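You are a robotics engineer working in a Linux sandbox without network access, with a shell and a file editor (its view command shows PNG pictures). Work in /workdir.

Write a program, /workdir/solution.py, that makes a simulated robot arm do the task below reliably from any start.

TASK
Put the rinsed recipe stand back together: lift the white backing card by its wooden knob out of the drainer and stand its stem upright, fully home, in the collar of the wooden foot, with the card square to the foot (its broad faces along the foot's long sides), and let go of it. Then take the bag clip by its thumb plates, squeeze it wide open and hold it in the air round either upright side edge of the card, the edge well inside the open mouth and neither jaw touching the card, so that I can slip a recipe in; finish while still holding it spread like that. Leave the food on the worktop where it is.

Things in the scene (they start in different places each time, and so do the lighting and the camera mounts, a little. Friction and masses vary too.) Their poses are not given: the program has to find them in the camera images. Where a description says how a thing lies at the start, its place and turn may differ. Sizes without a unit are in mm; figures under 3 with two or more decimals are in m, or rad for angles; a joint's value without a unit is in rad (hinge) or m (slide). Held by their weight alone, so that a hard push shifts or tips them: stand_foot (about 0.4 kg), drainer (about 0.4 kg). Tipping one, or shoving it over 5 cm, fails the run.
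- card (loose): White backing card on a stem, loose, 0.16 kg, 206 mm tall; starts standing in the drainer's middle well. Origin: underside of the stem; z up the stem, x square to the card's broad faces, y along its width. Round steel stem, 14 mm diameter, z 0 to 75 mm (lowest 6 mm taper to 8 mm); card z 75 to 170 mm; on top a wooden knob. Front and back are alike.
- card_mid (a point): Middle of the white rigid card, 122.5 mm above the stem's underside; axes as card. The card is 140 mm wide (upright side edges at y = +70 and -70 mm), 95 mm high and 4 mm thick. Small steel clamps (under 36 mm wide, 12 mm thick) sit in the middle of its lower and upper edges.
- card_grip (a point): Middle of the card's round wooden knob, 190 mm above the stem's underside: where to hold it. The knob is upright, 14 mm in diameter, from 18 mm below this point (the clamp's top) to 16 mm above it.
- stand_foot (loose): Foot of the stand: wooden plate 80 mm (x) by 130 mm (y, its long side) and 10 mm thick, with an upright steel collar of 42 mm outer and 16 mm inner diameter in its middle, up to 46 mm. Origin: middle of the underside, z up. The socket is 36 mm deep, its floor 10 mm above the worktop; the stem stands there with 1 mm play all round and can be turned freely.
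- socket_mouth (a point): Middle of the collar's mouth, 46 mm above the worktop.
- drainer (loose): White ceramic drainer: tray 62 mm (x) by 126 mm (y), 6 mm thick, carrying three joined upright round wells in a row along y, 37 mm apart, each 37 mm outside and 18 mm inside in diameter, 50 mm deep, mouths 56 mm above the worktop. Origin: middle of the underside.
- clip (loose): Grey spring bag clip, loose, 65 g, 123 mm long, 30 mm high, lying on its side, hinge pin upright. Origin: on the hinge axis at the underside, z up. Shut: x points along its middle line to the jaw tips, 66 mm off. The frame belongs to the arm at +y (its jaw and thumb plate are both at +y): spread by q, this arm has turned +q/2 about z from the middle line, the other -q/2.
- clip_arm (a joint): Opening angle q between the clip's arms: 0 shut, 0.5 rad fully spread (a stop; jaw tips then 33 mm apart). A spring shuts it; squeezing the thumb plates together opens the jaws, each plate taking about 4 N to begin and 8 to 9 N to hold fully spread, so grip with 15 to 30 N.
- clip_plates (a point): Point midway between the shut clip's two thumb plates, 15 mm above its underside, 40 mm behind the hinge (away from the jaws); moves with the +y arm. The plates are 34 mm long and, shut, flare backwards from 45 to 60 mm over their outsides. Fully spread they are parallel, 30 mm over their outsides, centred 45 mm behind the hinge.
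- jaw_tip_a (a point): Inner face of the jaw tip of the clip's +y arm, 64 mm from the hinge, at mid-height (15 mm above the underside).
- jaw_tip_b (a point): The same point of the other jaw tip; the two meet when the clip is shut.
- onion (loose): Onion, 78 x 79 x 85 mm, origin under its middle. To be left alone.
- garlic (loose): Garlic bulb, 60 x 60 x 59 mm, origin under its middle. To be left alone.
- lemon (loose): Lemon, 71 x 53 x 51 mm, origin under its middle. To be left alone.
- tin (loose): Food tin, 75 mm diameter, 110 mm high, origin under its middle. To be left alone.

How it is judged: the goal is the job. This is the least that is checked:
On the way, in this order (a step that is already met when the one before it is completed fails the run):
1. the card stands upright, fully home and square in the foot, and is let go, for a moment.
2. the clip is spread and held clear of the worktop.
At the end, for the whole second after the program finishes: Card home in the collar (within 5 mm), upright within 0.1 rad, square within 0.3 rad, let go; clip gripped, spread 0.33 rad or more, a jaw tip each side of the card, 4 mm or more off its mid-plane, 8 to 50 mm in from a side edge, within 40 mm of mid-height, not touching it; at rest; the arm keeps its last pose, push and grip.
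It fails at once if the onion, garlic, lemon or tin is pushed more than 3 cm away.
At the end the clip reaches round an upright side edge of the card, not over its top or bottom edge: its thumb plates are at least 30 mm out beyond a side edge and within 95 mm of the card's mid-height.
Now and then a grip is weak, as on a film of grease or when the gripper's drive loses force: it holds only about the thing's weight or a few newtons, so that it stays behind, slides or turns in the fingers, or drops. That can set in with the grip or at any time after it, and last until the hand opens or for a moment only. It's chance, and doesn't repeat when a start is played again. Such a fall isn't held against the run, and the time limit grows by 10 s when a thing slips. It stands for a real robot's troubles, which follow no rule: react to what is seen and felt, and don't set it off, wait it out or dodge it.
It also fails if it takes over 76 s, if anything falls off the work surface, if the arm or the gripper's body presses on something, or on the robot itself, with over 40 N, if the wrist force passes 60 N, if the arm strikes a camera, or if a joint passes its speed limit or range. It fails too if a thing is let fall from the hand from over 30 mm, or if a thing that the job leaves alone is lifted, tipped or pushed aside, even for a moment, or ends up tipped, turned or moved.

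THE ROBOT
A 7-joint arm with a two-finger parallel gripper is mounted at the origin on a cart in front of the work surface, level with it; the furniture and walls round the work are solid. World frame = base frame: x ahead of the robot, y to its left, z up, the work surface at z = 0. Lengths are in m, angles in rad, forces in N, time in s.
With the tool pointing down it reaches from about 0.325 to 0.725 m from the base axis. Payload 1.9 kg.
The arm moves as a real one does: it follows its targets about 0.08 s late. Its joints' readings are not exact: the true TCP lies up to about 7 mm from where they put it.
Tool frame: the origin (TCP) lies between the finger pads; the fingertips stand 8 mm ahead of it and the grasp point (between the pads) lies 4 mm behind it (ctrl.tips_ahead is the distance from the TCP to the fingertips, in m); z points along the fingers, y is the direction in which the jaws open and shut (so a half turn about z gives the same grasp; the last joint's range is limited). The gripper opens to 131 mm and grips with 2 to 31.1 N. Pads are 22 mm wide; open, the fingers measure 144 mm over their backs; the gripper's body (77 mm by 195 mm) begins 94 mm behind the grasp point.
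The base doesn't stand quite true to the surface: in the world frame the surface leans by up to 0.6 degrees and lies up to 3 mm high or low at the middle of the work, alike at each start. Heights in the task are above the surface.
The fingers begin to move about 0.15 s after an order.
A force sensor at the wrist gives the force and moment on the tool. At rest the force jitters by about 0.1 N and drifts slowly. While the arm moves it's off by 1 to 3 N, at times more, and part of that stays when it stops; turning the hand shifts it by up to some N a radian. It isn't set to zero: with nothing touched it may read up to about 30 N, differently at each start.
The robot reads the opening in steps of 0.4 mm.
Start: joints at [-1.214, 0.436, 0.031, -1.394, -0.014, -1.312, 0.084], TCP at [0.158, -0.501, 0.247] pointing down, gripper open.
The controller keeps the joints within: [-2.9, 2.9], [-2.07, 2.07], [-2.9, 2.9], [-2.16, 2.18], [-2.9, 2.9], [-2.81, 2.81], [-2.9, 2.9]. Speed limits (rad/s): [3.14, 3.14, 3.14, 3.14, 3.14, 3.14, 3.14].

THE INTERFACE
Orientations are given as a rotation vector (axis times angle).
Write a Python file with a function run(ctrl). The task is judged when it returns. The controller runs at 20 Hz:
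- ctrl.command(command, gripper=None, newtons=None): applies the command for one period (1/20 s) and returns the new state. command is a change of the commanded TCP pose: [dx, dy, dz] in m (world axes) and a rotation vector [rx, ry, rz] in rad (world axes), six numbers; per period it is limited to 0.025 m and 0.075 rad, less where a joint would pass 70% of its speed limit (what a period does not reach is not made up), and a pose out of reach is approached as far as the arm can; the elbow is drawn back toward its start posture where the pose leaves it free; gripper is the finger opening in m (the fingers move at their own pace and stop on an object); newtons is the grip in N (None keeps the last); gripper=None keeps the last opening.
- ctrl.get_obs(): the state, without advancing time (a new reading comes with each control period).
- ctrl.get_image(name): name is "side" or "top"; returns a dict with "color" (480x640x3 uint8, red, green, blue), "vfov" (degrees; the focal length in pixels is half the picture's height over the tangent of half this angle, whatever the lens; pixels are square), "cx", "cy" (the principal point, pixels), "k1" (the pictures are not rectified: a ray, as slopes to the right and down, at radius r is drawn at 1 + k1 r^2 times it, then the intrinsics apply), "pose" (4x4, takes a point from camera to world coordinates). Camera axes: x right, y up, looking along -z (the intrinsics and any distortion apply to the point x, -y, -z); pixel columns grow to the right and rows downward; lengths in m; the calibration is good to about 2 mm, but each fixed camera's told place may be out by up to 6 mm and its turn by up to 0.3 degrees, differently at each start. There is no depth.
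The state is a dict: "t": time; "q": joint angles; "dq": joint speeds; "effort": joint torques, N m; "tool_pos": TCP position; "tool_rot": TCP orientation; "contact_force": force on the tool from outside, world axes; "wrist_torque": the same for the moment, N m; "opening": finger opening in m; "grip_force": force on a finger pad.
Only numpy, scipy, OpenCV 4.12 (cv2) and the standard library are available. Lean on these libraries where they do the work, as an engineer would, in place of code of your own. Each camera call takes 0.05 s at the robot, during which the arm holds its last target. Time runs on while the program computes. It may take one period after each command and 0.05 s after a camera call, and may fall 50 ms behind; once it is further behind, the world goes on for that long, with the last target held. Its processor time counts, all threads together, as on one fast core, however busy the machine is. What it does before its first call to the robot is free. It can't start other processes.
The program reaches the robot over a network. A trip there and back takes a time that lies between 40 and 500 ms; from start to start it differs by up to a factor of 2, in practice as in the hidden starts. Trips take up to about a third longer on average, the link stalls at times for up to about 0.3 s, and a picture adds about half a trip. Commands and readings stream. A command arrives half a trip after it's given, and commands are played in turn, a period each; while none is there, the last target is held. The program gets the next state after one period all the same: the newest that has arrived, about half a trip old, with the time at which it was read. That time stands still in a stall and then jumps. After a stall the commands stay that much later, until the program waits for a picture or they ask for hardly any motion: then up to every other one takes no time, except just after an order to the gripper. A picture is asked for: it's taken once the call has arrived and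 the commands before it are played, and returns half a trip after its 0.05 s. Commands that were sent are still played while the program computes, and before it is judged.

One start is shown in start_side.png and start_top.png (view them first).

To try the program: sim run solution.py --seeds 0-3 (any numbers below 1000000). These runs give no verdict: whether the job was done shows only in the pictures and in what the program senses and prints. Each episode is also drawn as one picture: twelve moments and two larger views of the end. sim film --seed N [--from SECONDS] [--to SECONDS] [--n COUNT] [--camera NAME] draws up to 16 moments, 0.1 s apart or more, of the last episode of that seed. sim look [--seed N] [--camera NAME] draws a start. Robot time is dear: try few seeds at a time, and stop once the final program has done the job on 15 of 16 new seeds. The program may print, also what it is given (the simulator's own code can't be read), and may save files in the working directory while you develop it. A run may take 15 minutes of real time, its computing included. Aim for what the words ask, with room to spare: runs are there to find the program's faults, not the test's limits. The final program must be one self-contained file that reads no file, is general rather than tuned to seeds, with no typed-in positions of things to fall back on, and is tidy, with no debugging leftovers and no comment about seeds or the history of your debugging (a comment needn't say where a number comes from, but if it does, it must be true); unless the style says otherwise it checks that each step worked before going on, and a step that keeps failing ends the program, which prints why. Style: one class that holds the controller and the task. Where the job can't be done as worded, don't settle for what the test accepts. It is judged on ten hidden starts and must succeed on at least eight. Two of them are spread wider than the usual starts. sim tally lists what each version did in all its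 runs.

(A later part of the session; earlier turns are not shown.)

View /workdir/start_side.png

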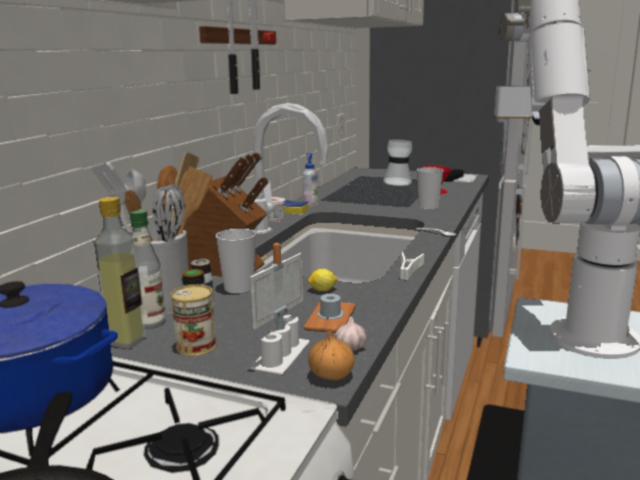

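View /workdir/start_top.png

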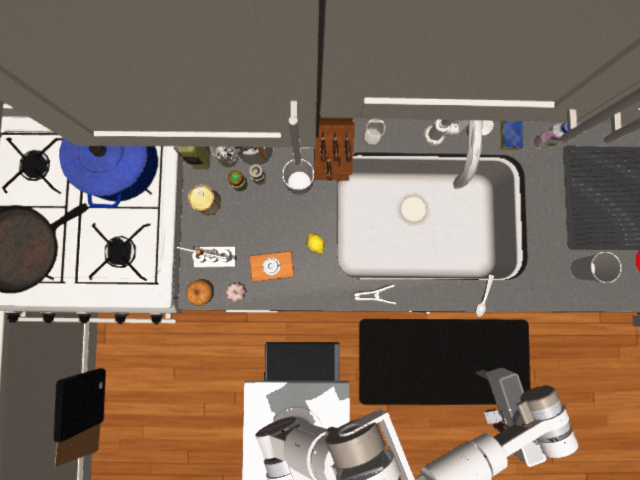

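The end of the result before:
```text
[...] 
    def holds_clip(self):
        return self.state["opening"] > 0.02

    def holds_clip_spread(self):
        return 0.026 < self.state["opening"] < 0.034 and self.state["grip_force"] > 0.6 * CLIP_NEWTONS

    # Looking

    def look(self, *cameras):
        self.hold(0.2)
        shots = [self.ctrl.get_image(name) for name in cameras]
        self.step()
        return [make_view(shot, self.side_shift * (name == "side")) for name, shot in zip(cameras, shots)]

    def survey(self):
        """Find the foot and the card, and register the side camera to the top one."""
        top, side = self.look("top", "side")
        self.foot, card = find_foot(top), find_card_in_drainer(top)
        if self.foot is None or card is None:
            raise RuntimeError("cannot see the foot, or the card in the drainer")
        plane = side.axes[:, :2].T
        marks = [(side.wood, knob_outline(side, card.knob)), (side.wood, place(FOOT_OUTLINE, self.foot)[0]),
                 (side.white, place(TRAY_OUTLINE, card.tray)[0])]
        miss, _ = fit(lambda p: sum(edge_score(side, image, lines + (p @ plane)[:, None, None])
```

```bash
cd /workdir && cp solution.py dev/solution_v11.py && sim run solution.py --seeds 1009 && sim run solution.py --seeds 2000-2007; cat dev/ends.py
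```

```text
seed 1009: ran (32.68 s, 0.16 s of it while the program computed)
  peaks (forces smoothed over 0.04 s; joint_speed as a share of its limit): {'wrist_N': 7.89, 'joint_speed': 0.45}
  printed:
    4.7 s: standing the card in the foot, try 1.
    20.6 s: card is home; taking the clip, try 1.
    31.3 s: holding the clip spread round the card's edge.
seed 1009 drawn, picture: /workdir/pics/film_57_1009.png
1 run
seed 2000: ran (30.73 s, 0.16 s of it while the program computed)
  peaks (forces smoothed over 0.04 s; joint_speed as a share of its limit): {'wrist_N': 8.16, 'joint_speed': 0.41}
  printed:
    4.7 s: standing the card in the foot, try 1.
    19.9 s: card is home; taking the clip, try 1.
    29.4 s: holding the clip spread round the card's edge.
seed 2001: ran (33.5 s, 0.11 s of it while the program computed)
  peaks (forces smoothed over 0.04 s; joint_speed as a share of its limit): {'wrist_N': 6.92, 'joint_speed': 0.42}
  printed:
    4.9 s: standing the card in the foot, try 1.
    21.2 s: card is home; taking the clip, try 1.
    32.1 s: holding the clip spread round the card's edge.
seed 2002: ran (35.11 s, 0.15 s of it while the program computed)
  peaks (forces smoothed over 0.04 s; joint_speed as a share of its limit): {'wrist_N': 5.89, 'joint_speed': 0.5}
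  printed:
    4.7 s: standing the card in the foot, try 1.
    22.8 s: card is home; taking the clip, try 1.
    33.7 s: holding the clip spread round the card's edge.
seed 2003: ran (36.21 s, 0.12 s of it while the program computed)
  peaks (forces smoothed over 0.04 s; joint_speed as a share of its limit): {'wrist_N': 6.45, 'joint_speed': 0.52}
  printed:
    4.7 s: standing the card in the foot, try 1.
    20.0 s: card is home; taking the clip, try 1.
    34.8 s: holding the clip spread round the card's edge.
seed 2004: ran (31.98 s, 0.17 s of it while the program computed)
  peaks (forces smoothed over 0.04 s; joint_speed as a share of its limit): {'wrist_N': 7.21, 'joint_speed': 0.42}
  printed:
    5.1 s: standing the card in the foot, try 1.
    20.9 s: card is home; taking the clip, try 1.
    30.6 s: holding the clip spread round the card's edge.
seed 2005: ran (32.26 s, 0.16 s of it while the program computed)
  peaks (forces smoothed over 0.04 s; joint_speed as a share of its limit): {'wrist_N': 5.78, 'joint_speed': 0.51}
  printed:
    4.5 s: standing the card in the foot, try 1.
    20.4 s: card is home; taking the clip, try 1.
    30.9 s: holding the clip spread round the card's edge.
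seed 2006: ran (32.21 s, 0.22 s of it while the program computed)
  peaks (forces smoothed over 0.04 s; joint_speed as a share of its limit): {'wrist_N': 7.1, 'joint_speed': 0.47}
  printed:
    4.8 s: standing the card in the foot, try 1.
    20.5 s: card is home; taking the clip, try 1.
    30.8 s: holding the clip spread round the card's edge.
seed 2007: ran (31.86 s, 0.14 s of it while the program computed)
  peaks (forces smoothed over 0.04 s; joint_speed as a share of its limit): {'wrist_N': 8.43, 'joint_speed': 0.43}
  printed:
    4.8 s: standing the card in the foot, try 1.
    20.7 s: card is home; taking the clip, try 1.
    30.4 s: holding the clip spread round the card's edge.
seed 2000 drawn, picture: /workdir/pics/film_65_2000.png
seed 2001 drawn, picture: /workdir/pics/film_65_2001.png
seed 2002 drawn, picture: /workdir/pics/film_65_2002.png
seed 2003 drawn, picture: /workdir/pics/film_65_2003.png
seed 2004 drawn, picture: /workdir/pics/film_65_2004.png
seed 2005 drawn, picture: /workdir/pics/film_65_2005.png
seed 2006 drawn, picture: /workdir/pics/film_65_2006.png
seed 2007 drawn, picture: /workdir/pics/film_65_2007.png
8 run
import sys,cv2,numpy as np
pre=sys.argv[1]; T=[]
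for s in sys.argv[2].split(','):
    im=cv2.imread(f'pics/film_{pre}_{s}.png')
    a=cv2.resize(im[675+170:675+280,160:350],None,fx=3.4,fy=3.4,interpolation=cv2.INTER_CUBIC)
    b=cv2.resize(im[675+175:675+345,600+205:600+350],(319,374),interpolation=cv2.INTER_CUBIC)
    t=np.hstack([a,b]); cv2.putText(t,s,(5,25),0,.9,(0,255,255),2); T.append(t)
if len(T)%2:T.append(T[0]*0)
cv2.imwrite(sys.argv[3],np.vstack([np.hstack(T[i:i+2]) for i in range(0,len(T),2)]))
```

```bash
cd /workdir && python3 dev/ends.py 65 2000,2001,2002,2003,2004,2005,2006,2007 z1.png
```

View /workdir/z1.png

View /workdir/pics/film_57_1009.png

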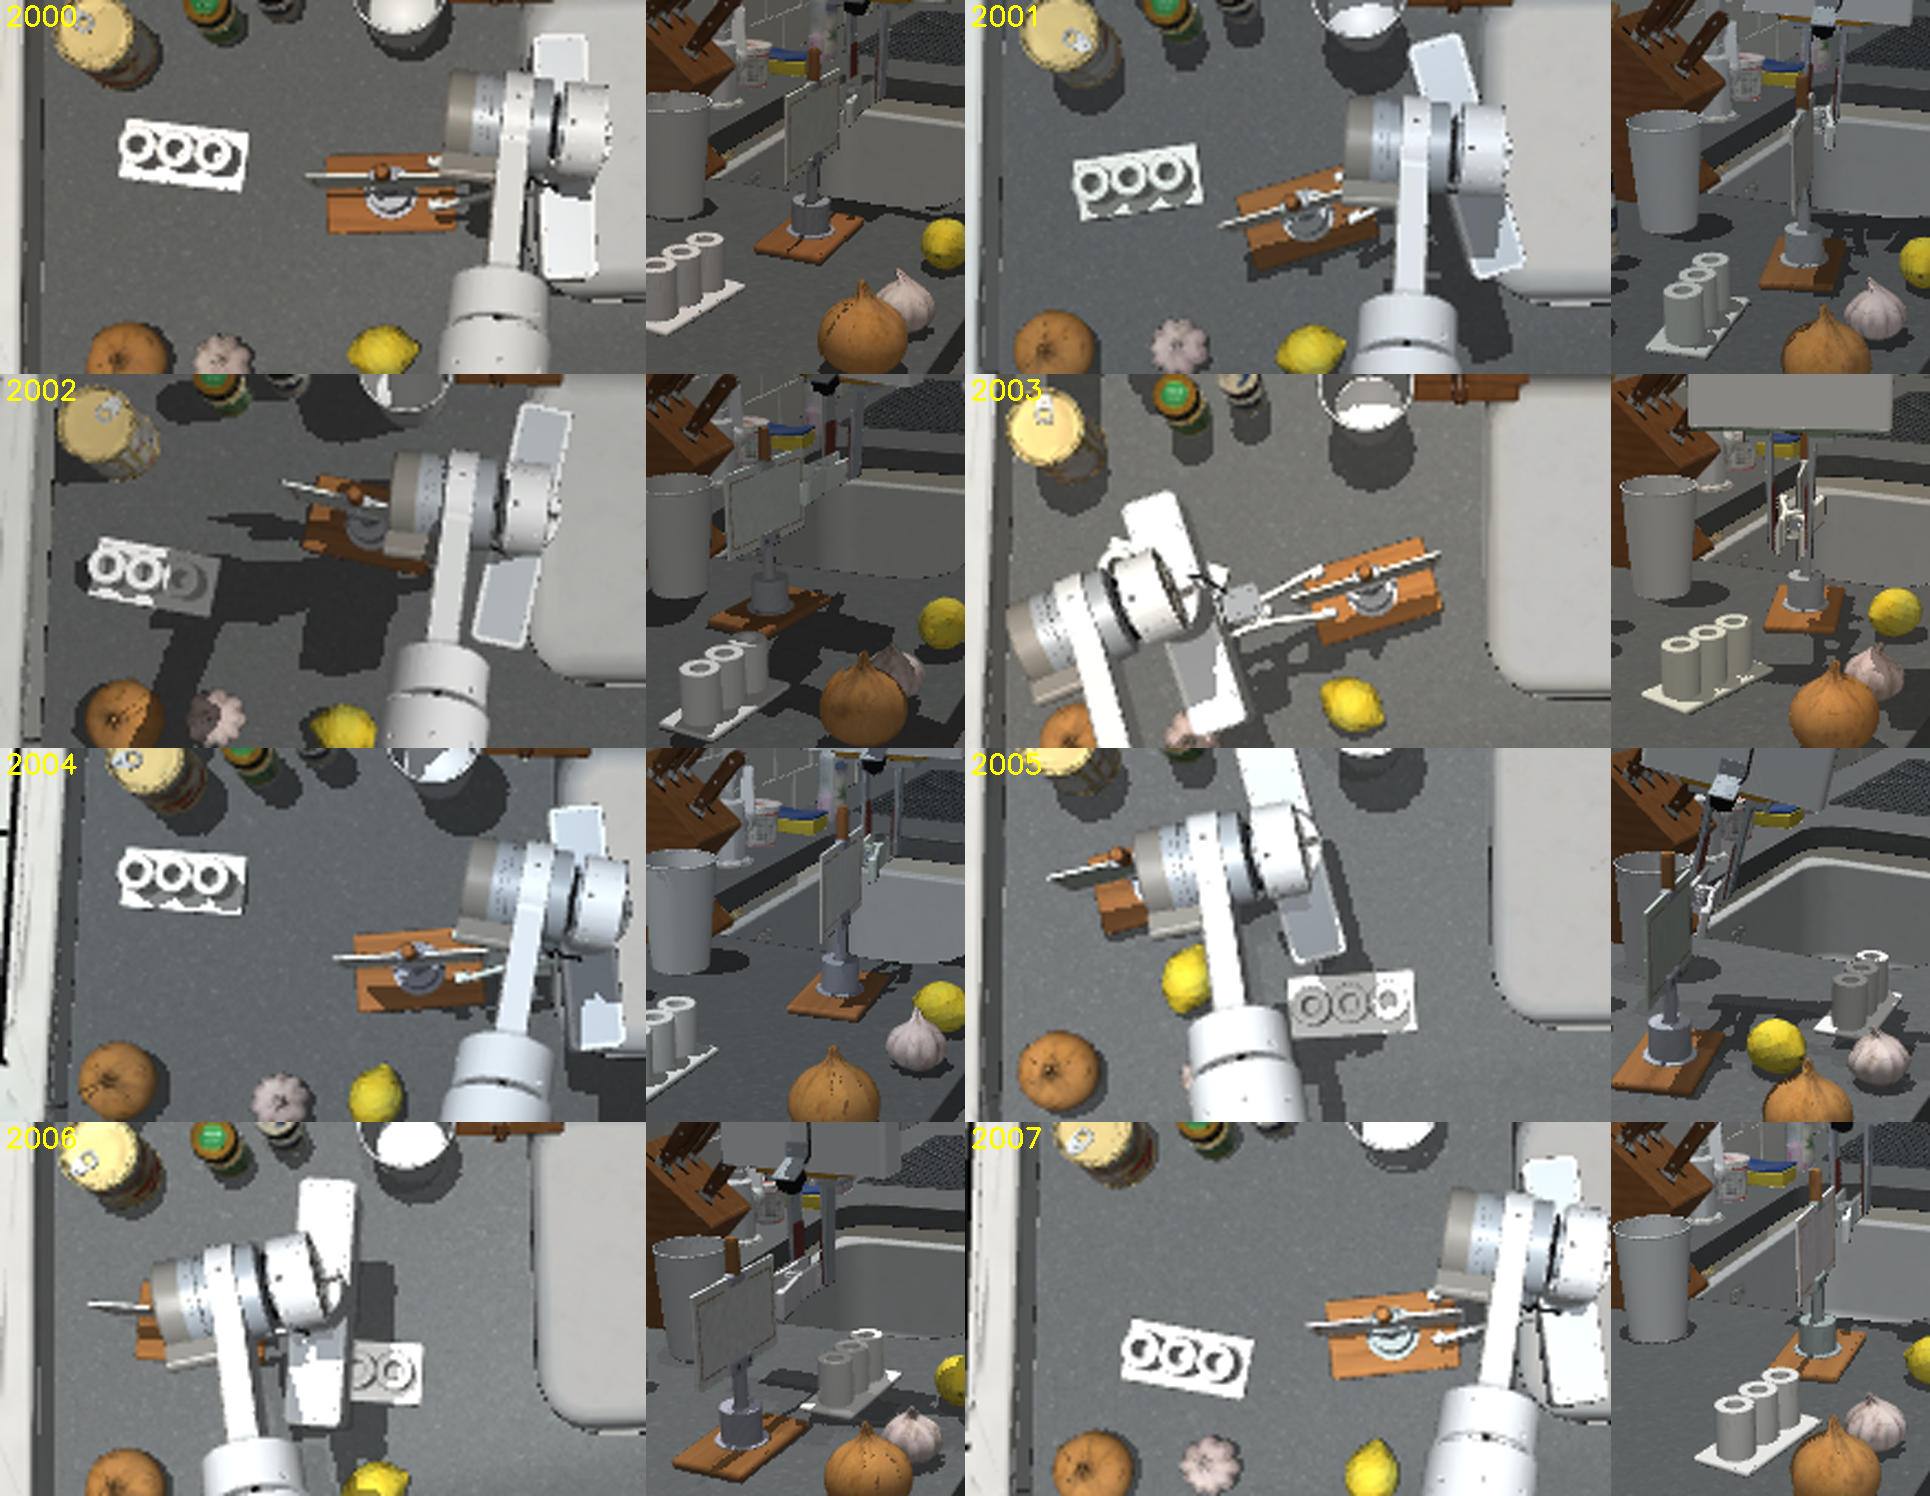

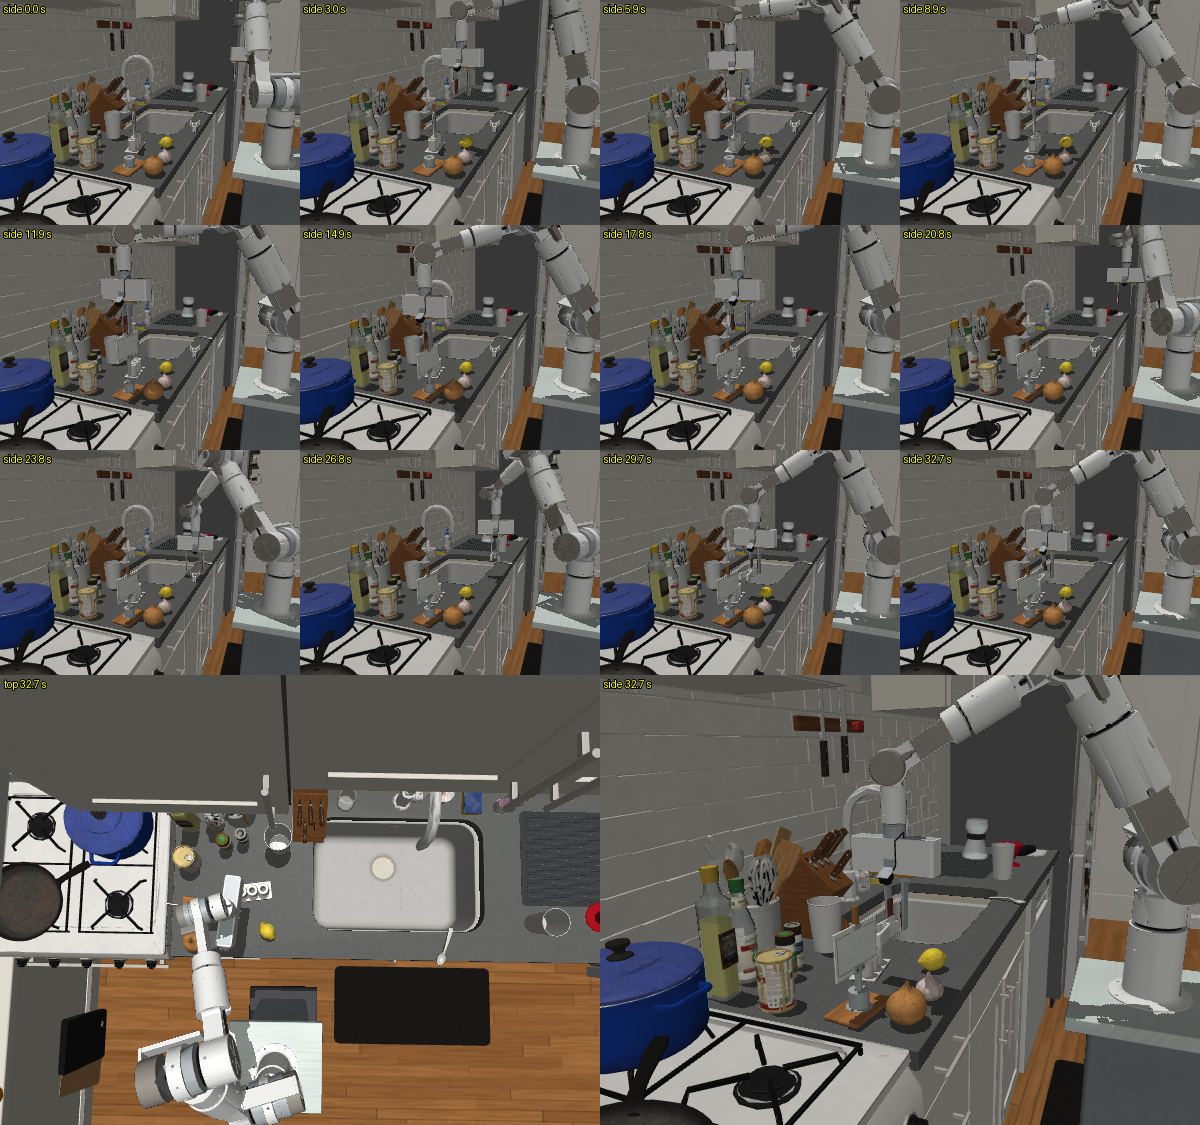

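```bash
cd /workdir && sim run solution.py --seeds 2008-2015 | tee /tmp/o.txt; p=$(grep -o 'film_[0-9]*' /tmp/o.txt | head -1 | cut -d_ -f2); python3 dev/ends.py $p 2008,2009,2010,2011,2012,2013,2014,2015 z1.png; sim tally
```

View /workdir/z1.png

```text
seed 2008: ran (32.3 s, 0.15 s of it while the program computed)
  peaks (forces smoothed over 0.04 s; joint_speed as a share of its limit): {'wrist_N': 7.68, 'joint_speed': 0.42}
  printed:
    5.0 s: standing the card in the foot, try 1.
    21.5 s: card is home; taking the clip, try 1.
    30.9 s: holding the clip spread round the card's edge.
seed 2009: ran (32.83 s, 0.16 s of it while the program computed)
  peaks (forces smoothed over 0.04 s; joint_speed as a share of its limit): {'wrist_N': 7.06, 'joint_speed': 0.43}
  printed:
    5.0 s: standing the card in the foot, try 1.
    21.3 s: card is home; taking the clip, try 1.
    31.4 s: holding the clip spread round the card's edge.
seed 2010: ran (33.19 s, 0.15 s of it while the program computed)
  peaks (forces smoothed over 0.04 s; joint_speed as a share of its limit): {'wrist_N': 5.79, 'joint_speed': 0.42}
  printed:
    4.8 s: standing the card in the foot, try 1.
    21.0 s: card is home; taking the clip, try 1.
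    31.8 s: holding the clip spread round the card's edge.
seed 2011: ran (29.95 s, 0.17 s of it while the program computed)
  peaks (forces smoothed over 0.04 s; joint_speed as a share of its limit): {'wrist_N': 7.53, 'joint_speed': 0.43}
  printed:
    4.3 s: standing the card in the foot, try 1.
    19.6 s: card is home; taking the clip, try 1.
    28.6 s: holding the clip spread round the card's edge.
seed 2012: ran (30.66 s, 0.07 s of it while the program computed)
  peaks (forces smoothed over 0.04 s; joint_speed as a share of its limit): {'wrist_N': 6.3, 'joint_speed': 0.44}
  printed:
    4.2 s: standing the card in the foot, try 1.
    19.3 s: card is home; taking the clip, try 1.
    29.3 s: holding the clip spread round the card's edge.
seed 2013: ran (36.03 s, 0.17 s of it while the program computed)
  peaks (forces smoothed over 0.04 s; joint_speed as a share of its limit): {'wrist_N': 6.85, 'joint_speed': 0.42}
  printed:
    4.8 s: standing the card in the foot, try 1.
    20.5 s: card is home; taking the clip, try 1.
    34.6 s: holding the clip spread round the card's edge.
seed 2014: ran (33.32 s, 0.13 s of it while the program computed)
  peaks (forces smoothed over 0.04 s; joint_speed as a share of its limit): {'wrist_N': 6.78, 'joint_speed': 0.4}
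  printed:
    4.9 s: standing the card in the foot, try 1.
    20.9 s: card is home; taking the clip, try 1.
    31.8 s: holding the clip spread round the card's edge.
seed 2015: ran (31.65 s, 0.16 s of it while the program computed)
  peaks (forces smoothed over 0.04 s; joint_speed as a share of its limit): {'wrist_N': 7.83, 'joint_speed': 0.43}
  printed:
    4.8 s: standing the card in the foot, try 1.
    20.3 s: card is home; taking the clip, try 1.
    30.2 s: holding the clip spread round the card's edge.
seed 2008 drawn, picture: /workdir/pics/film_73_2008.png
seed 2009 drawn, picture: /workdir/pics/film_73_2009.png
seed 2010 drawn, picture: /workdir/pics/film_73_2010.png
seed 2011 drawn, picture: /workdir/pics/film_73_2011.png
seed 2012 drawn, picture: /workdir/pics/film_73_2012.png
seed 2013 drawn, picture: /workdir/pics/film_73_2013.png
seed 2014 drawn, picture: /workdir/pics/film_73_2014.png
seed 2015 drawn, picture: /workdir/pics/film_73_2015.png
8 run
version 1, dev/grab.py: 2 runs, on seeds 0-1; peak wrist force 0 N, highest fall 0 mm, largest shift of a thing to be left alone 0 mm
version 2, dev/ex1.py: 1 runs, on seeds 0; peak wrist force 2 N, highest fall 0 mm, largest shift of a thing to be left alone 0 mm
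version 3, dev/ex2.py: 9 runs, on seeds 1-2,10-12,14,18,20,23; peak wrist force 4 N, highest fall 0 mm, largest shift of a thing to be left alone 0 mm
version 4, dev/rec.py: 2 runs, on seeds 0-1; peak wrist force 7 N, highest fall 0 mm, largest shift of a thing to be left alone 0 mm
version 5, dev/rec.py: 8 runs, on seeds 0-7; peak wrist force 13 N, highest fall 0 mm, largest shift of a thing to be left alone 1 mm
version 6, dev/rec.py: 6 runs, on seeds 8-13; peak wrist force 9 N, highest fall 0 mm, largest shift of a thing to be left alone 0 mm
version 7, dev/rec.py: 3 runs, on seeds 14-16; peak wrist force 8 N, highest fall 0 mm, largest shift of a thing to be left alone 55 mm
version 8, dev/rec.py: 5 runs, on seeds 8-11,13; peak wrist force 23 N, highest fall 164 mm, largest shift of a thing to be left alone 0 mm
version 9, dev/rec.py: 4 runs, on seeds 1,12,76,113; peak wrist force 8 N, highest fall 0 mm, largest shift of a thing to be left alone 0 mm
version 10, solution.py: 16 runs, on seeds 1000-1015; peak wrist force 9 N, highest fall 0 mm, largest shift of a thing to be left alone 0 mm
version 11, solution.py as it stands: 17 runs, on seeds 1009,2000-2015; peak wrist force 8 N, highest fall 0 mm, largest shift of a thing to be left alone 0 mm
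```

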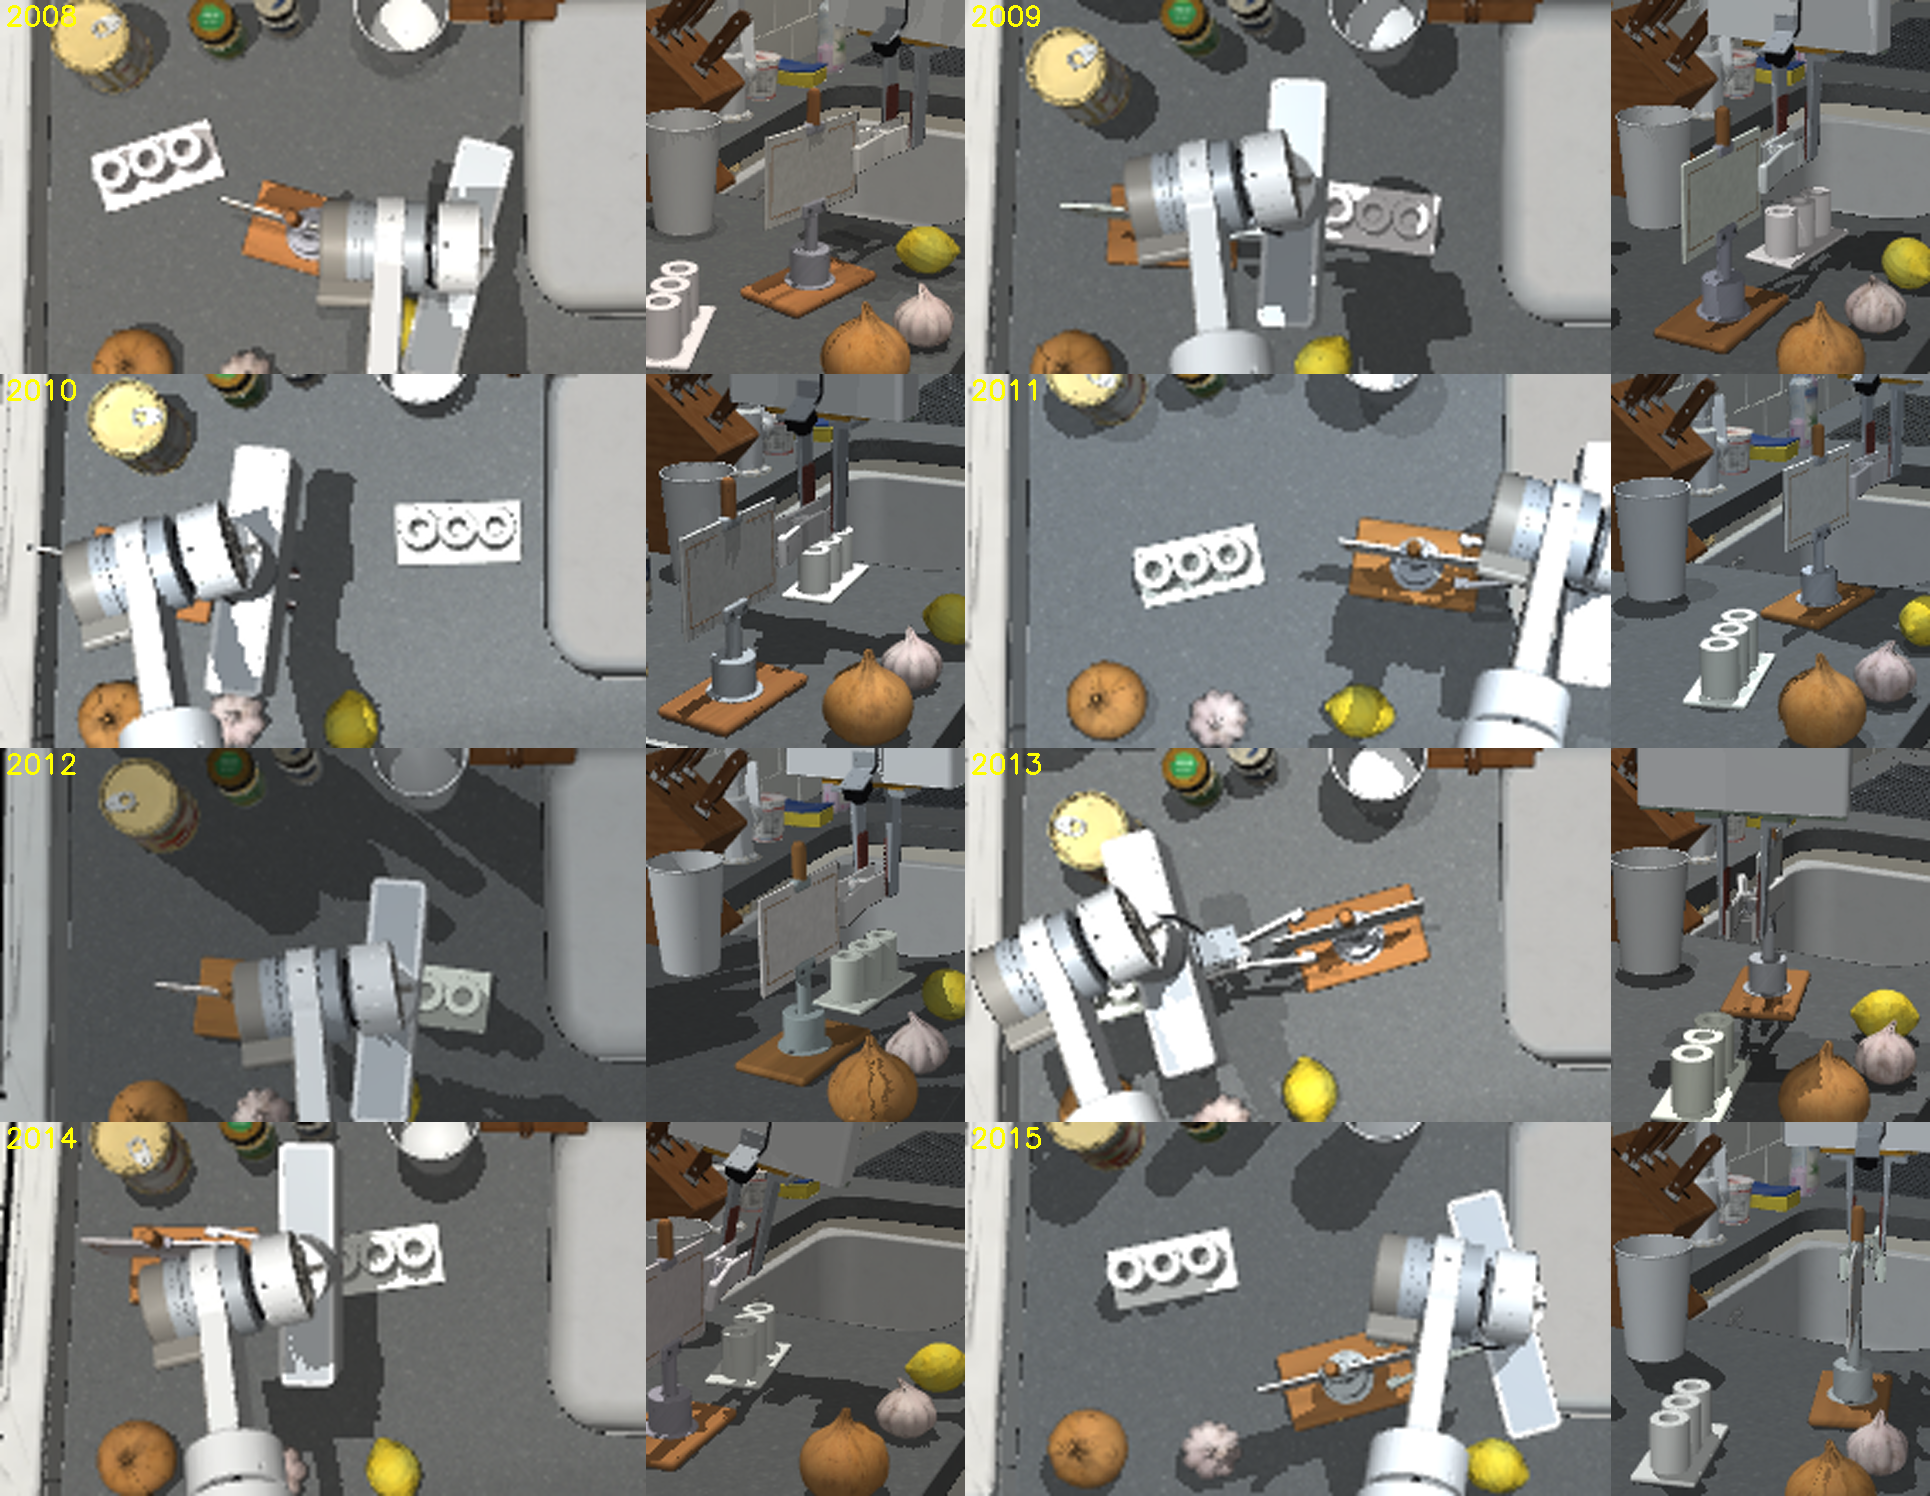

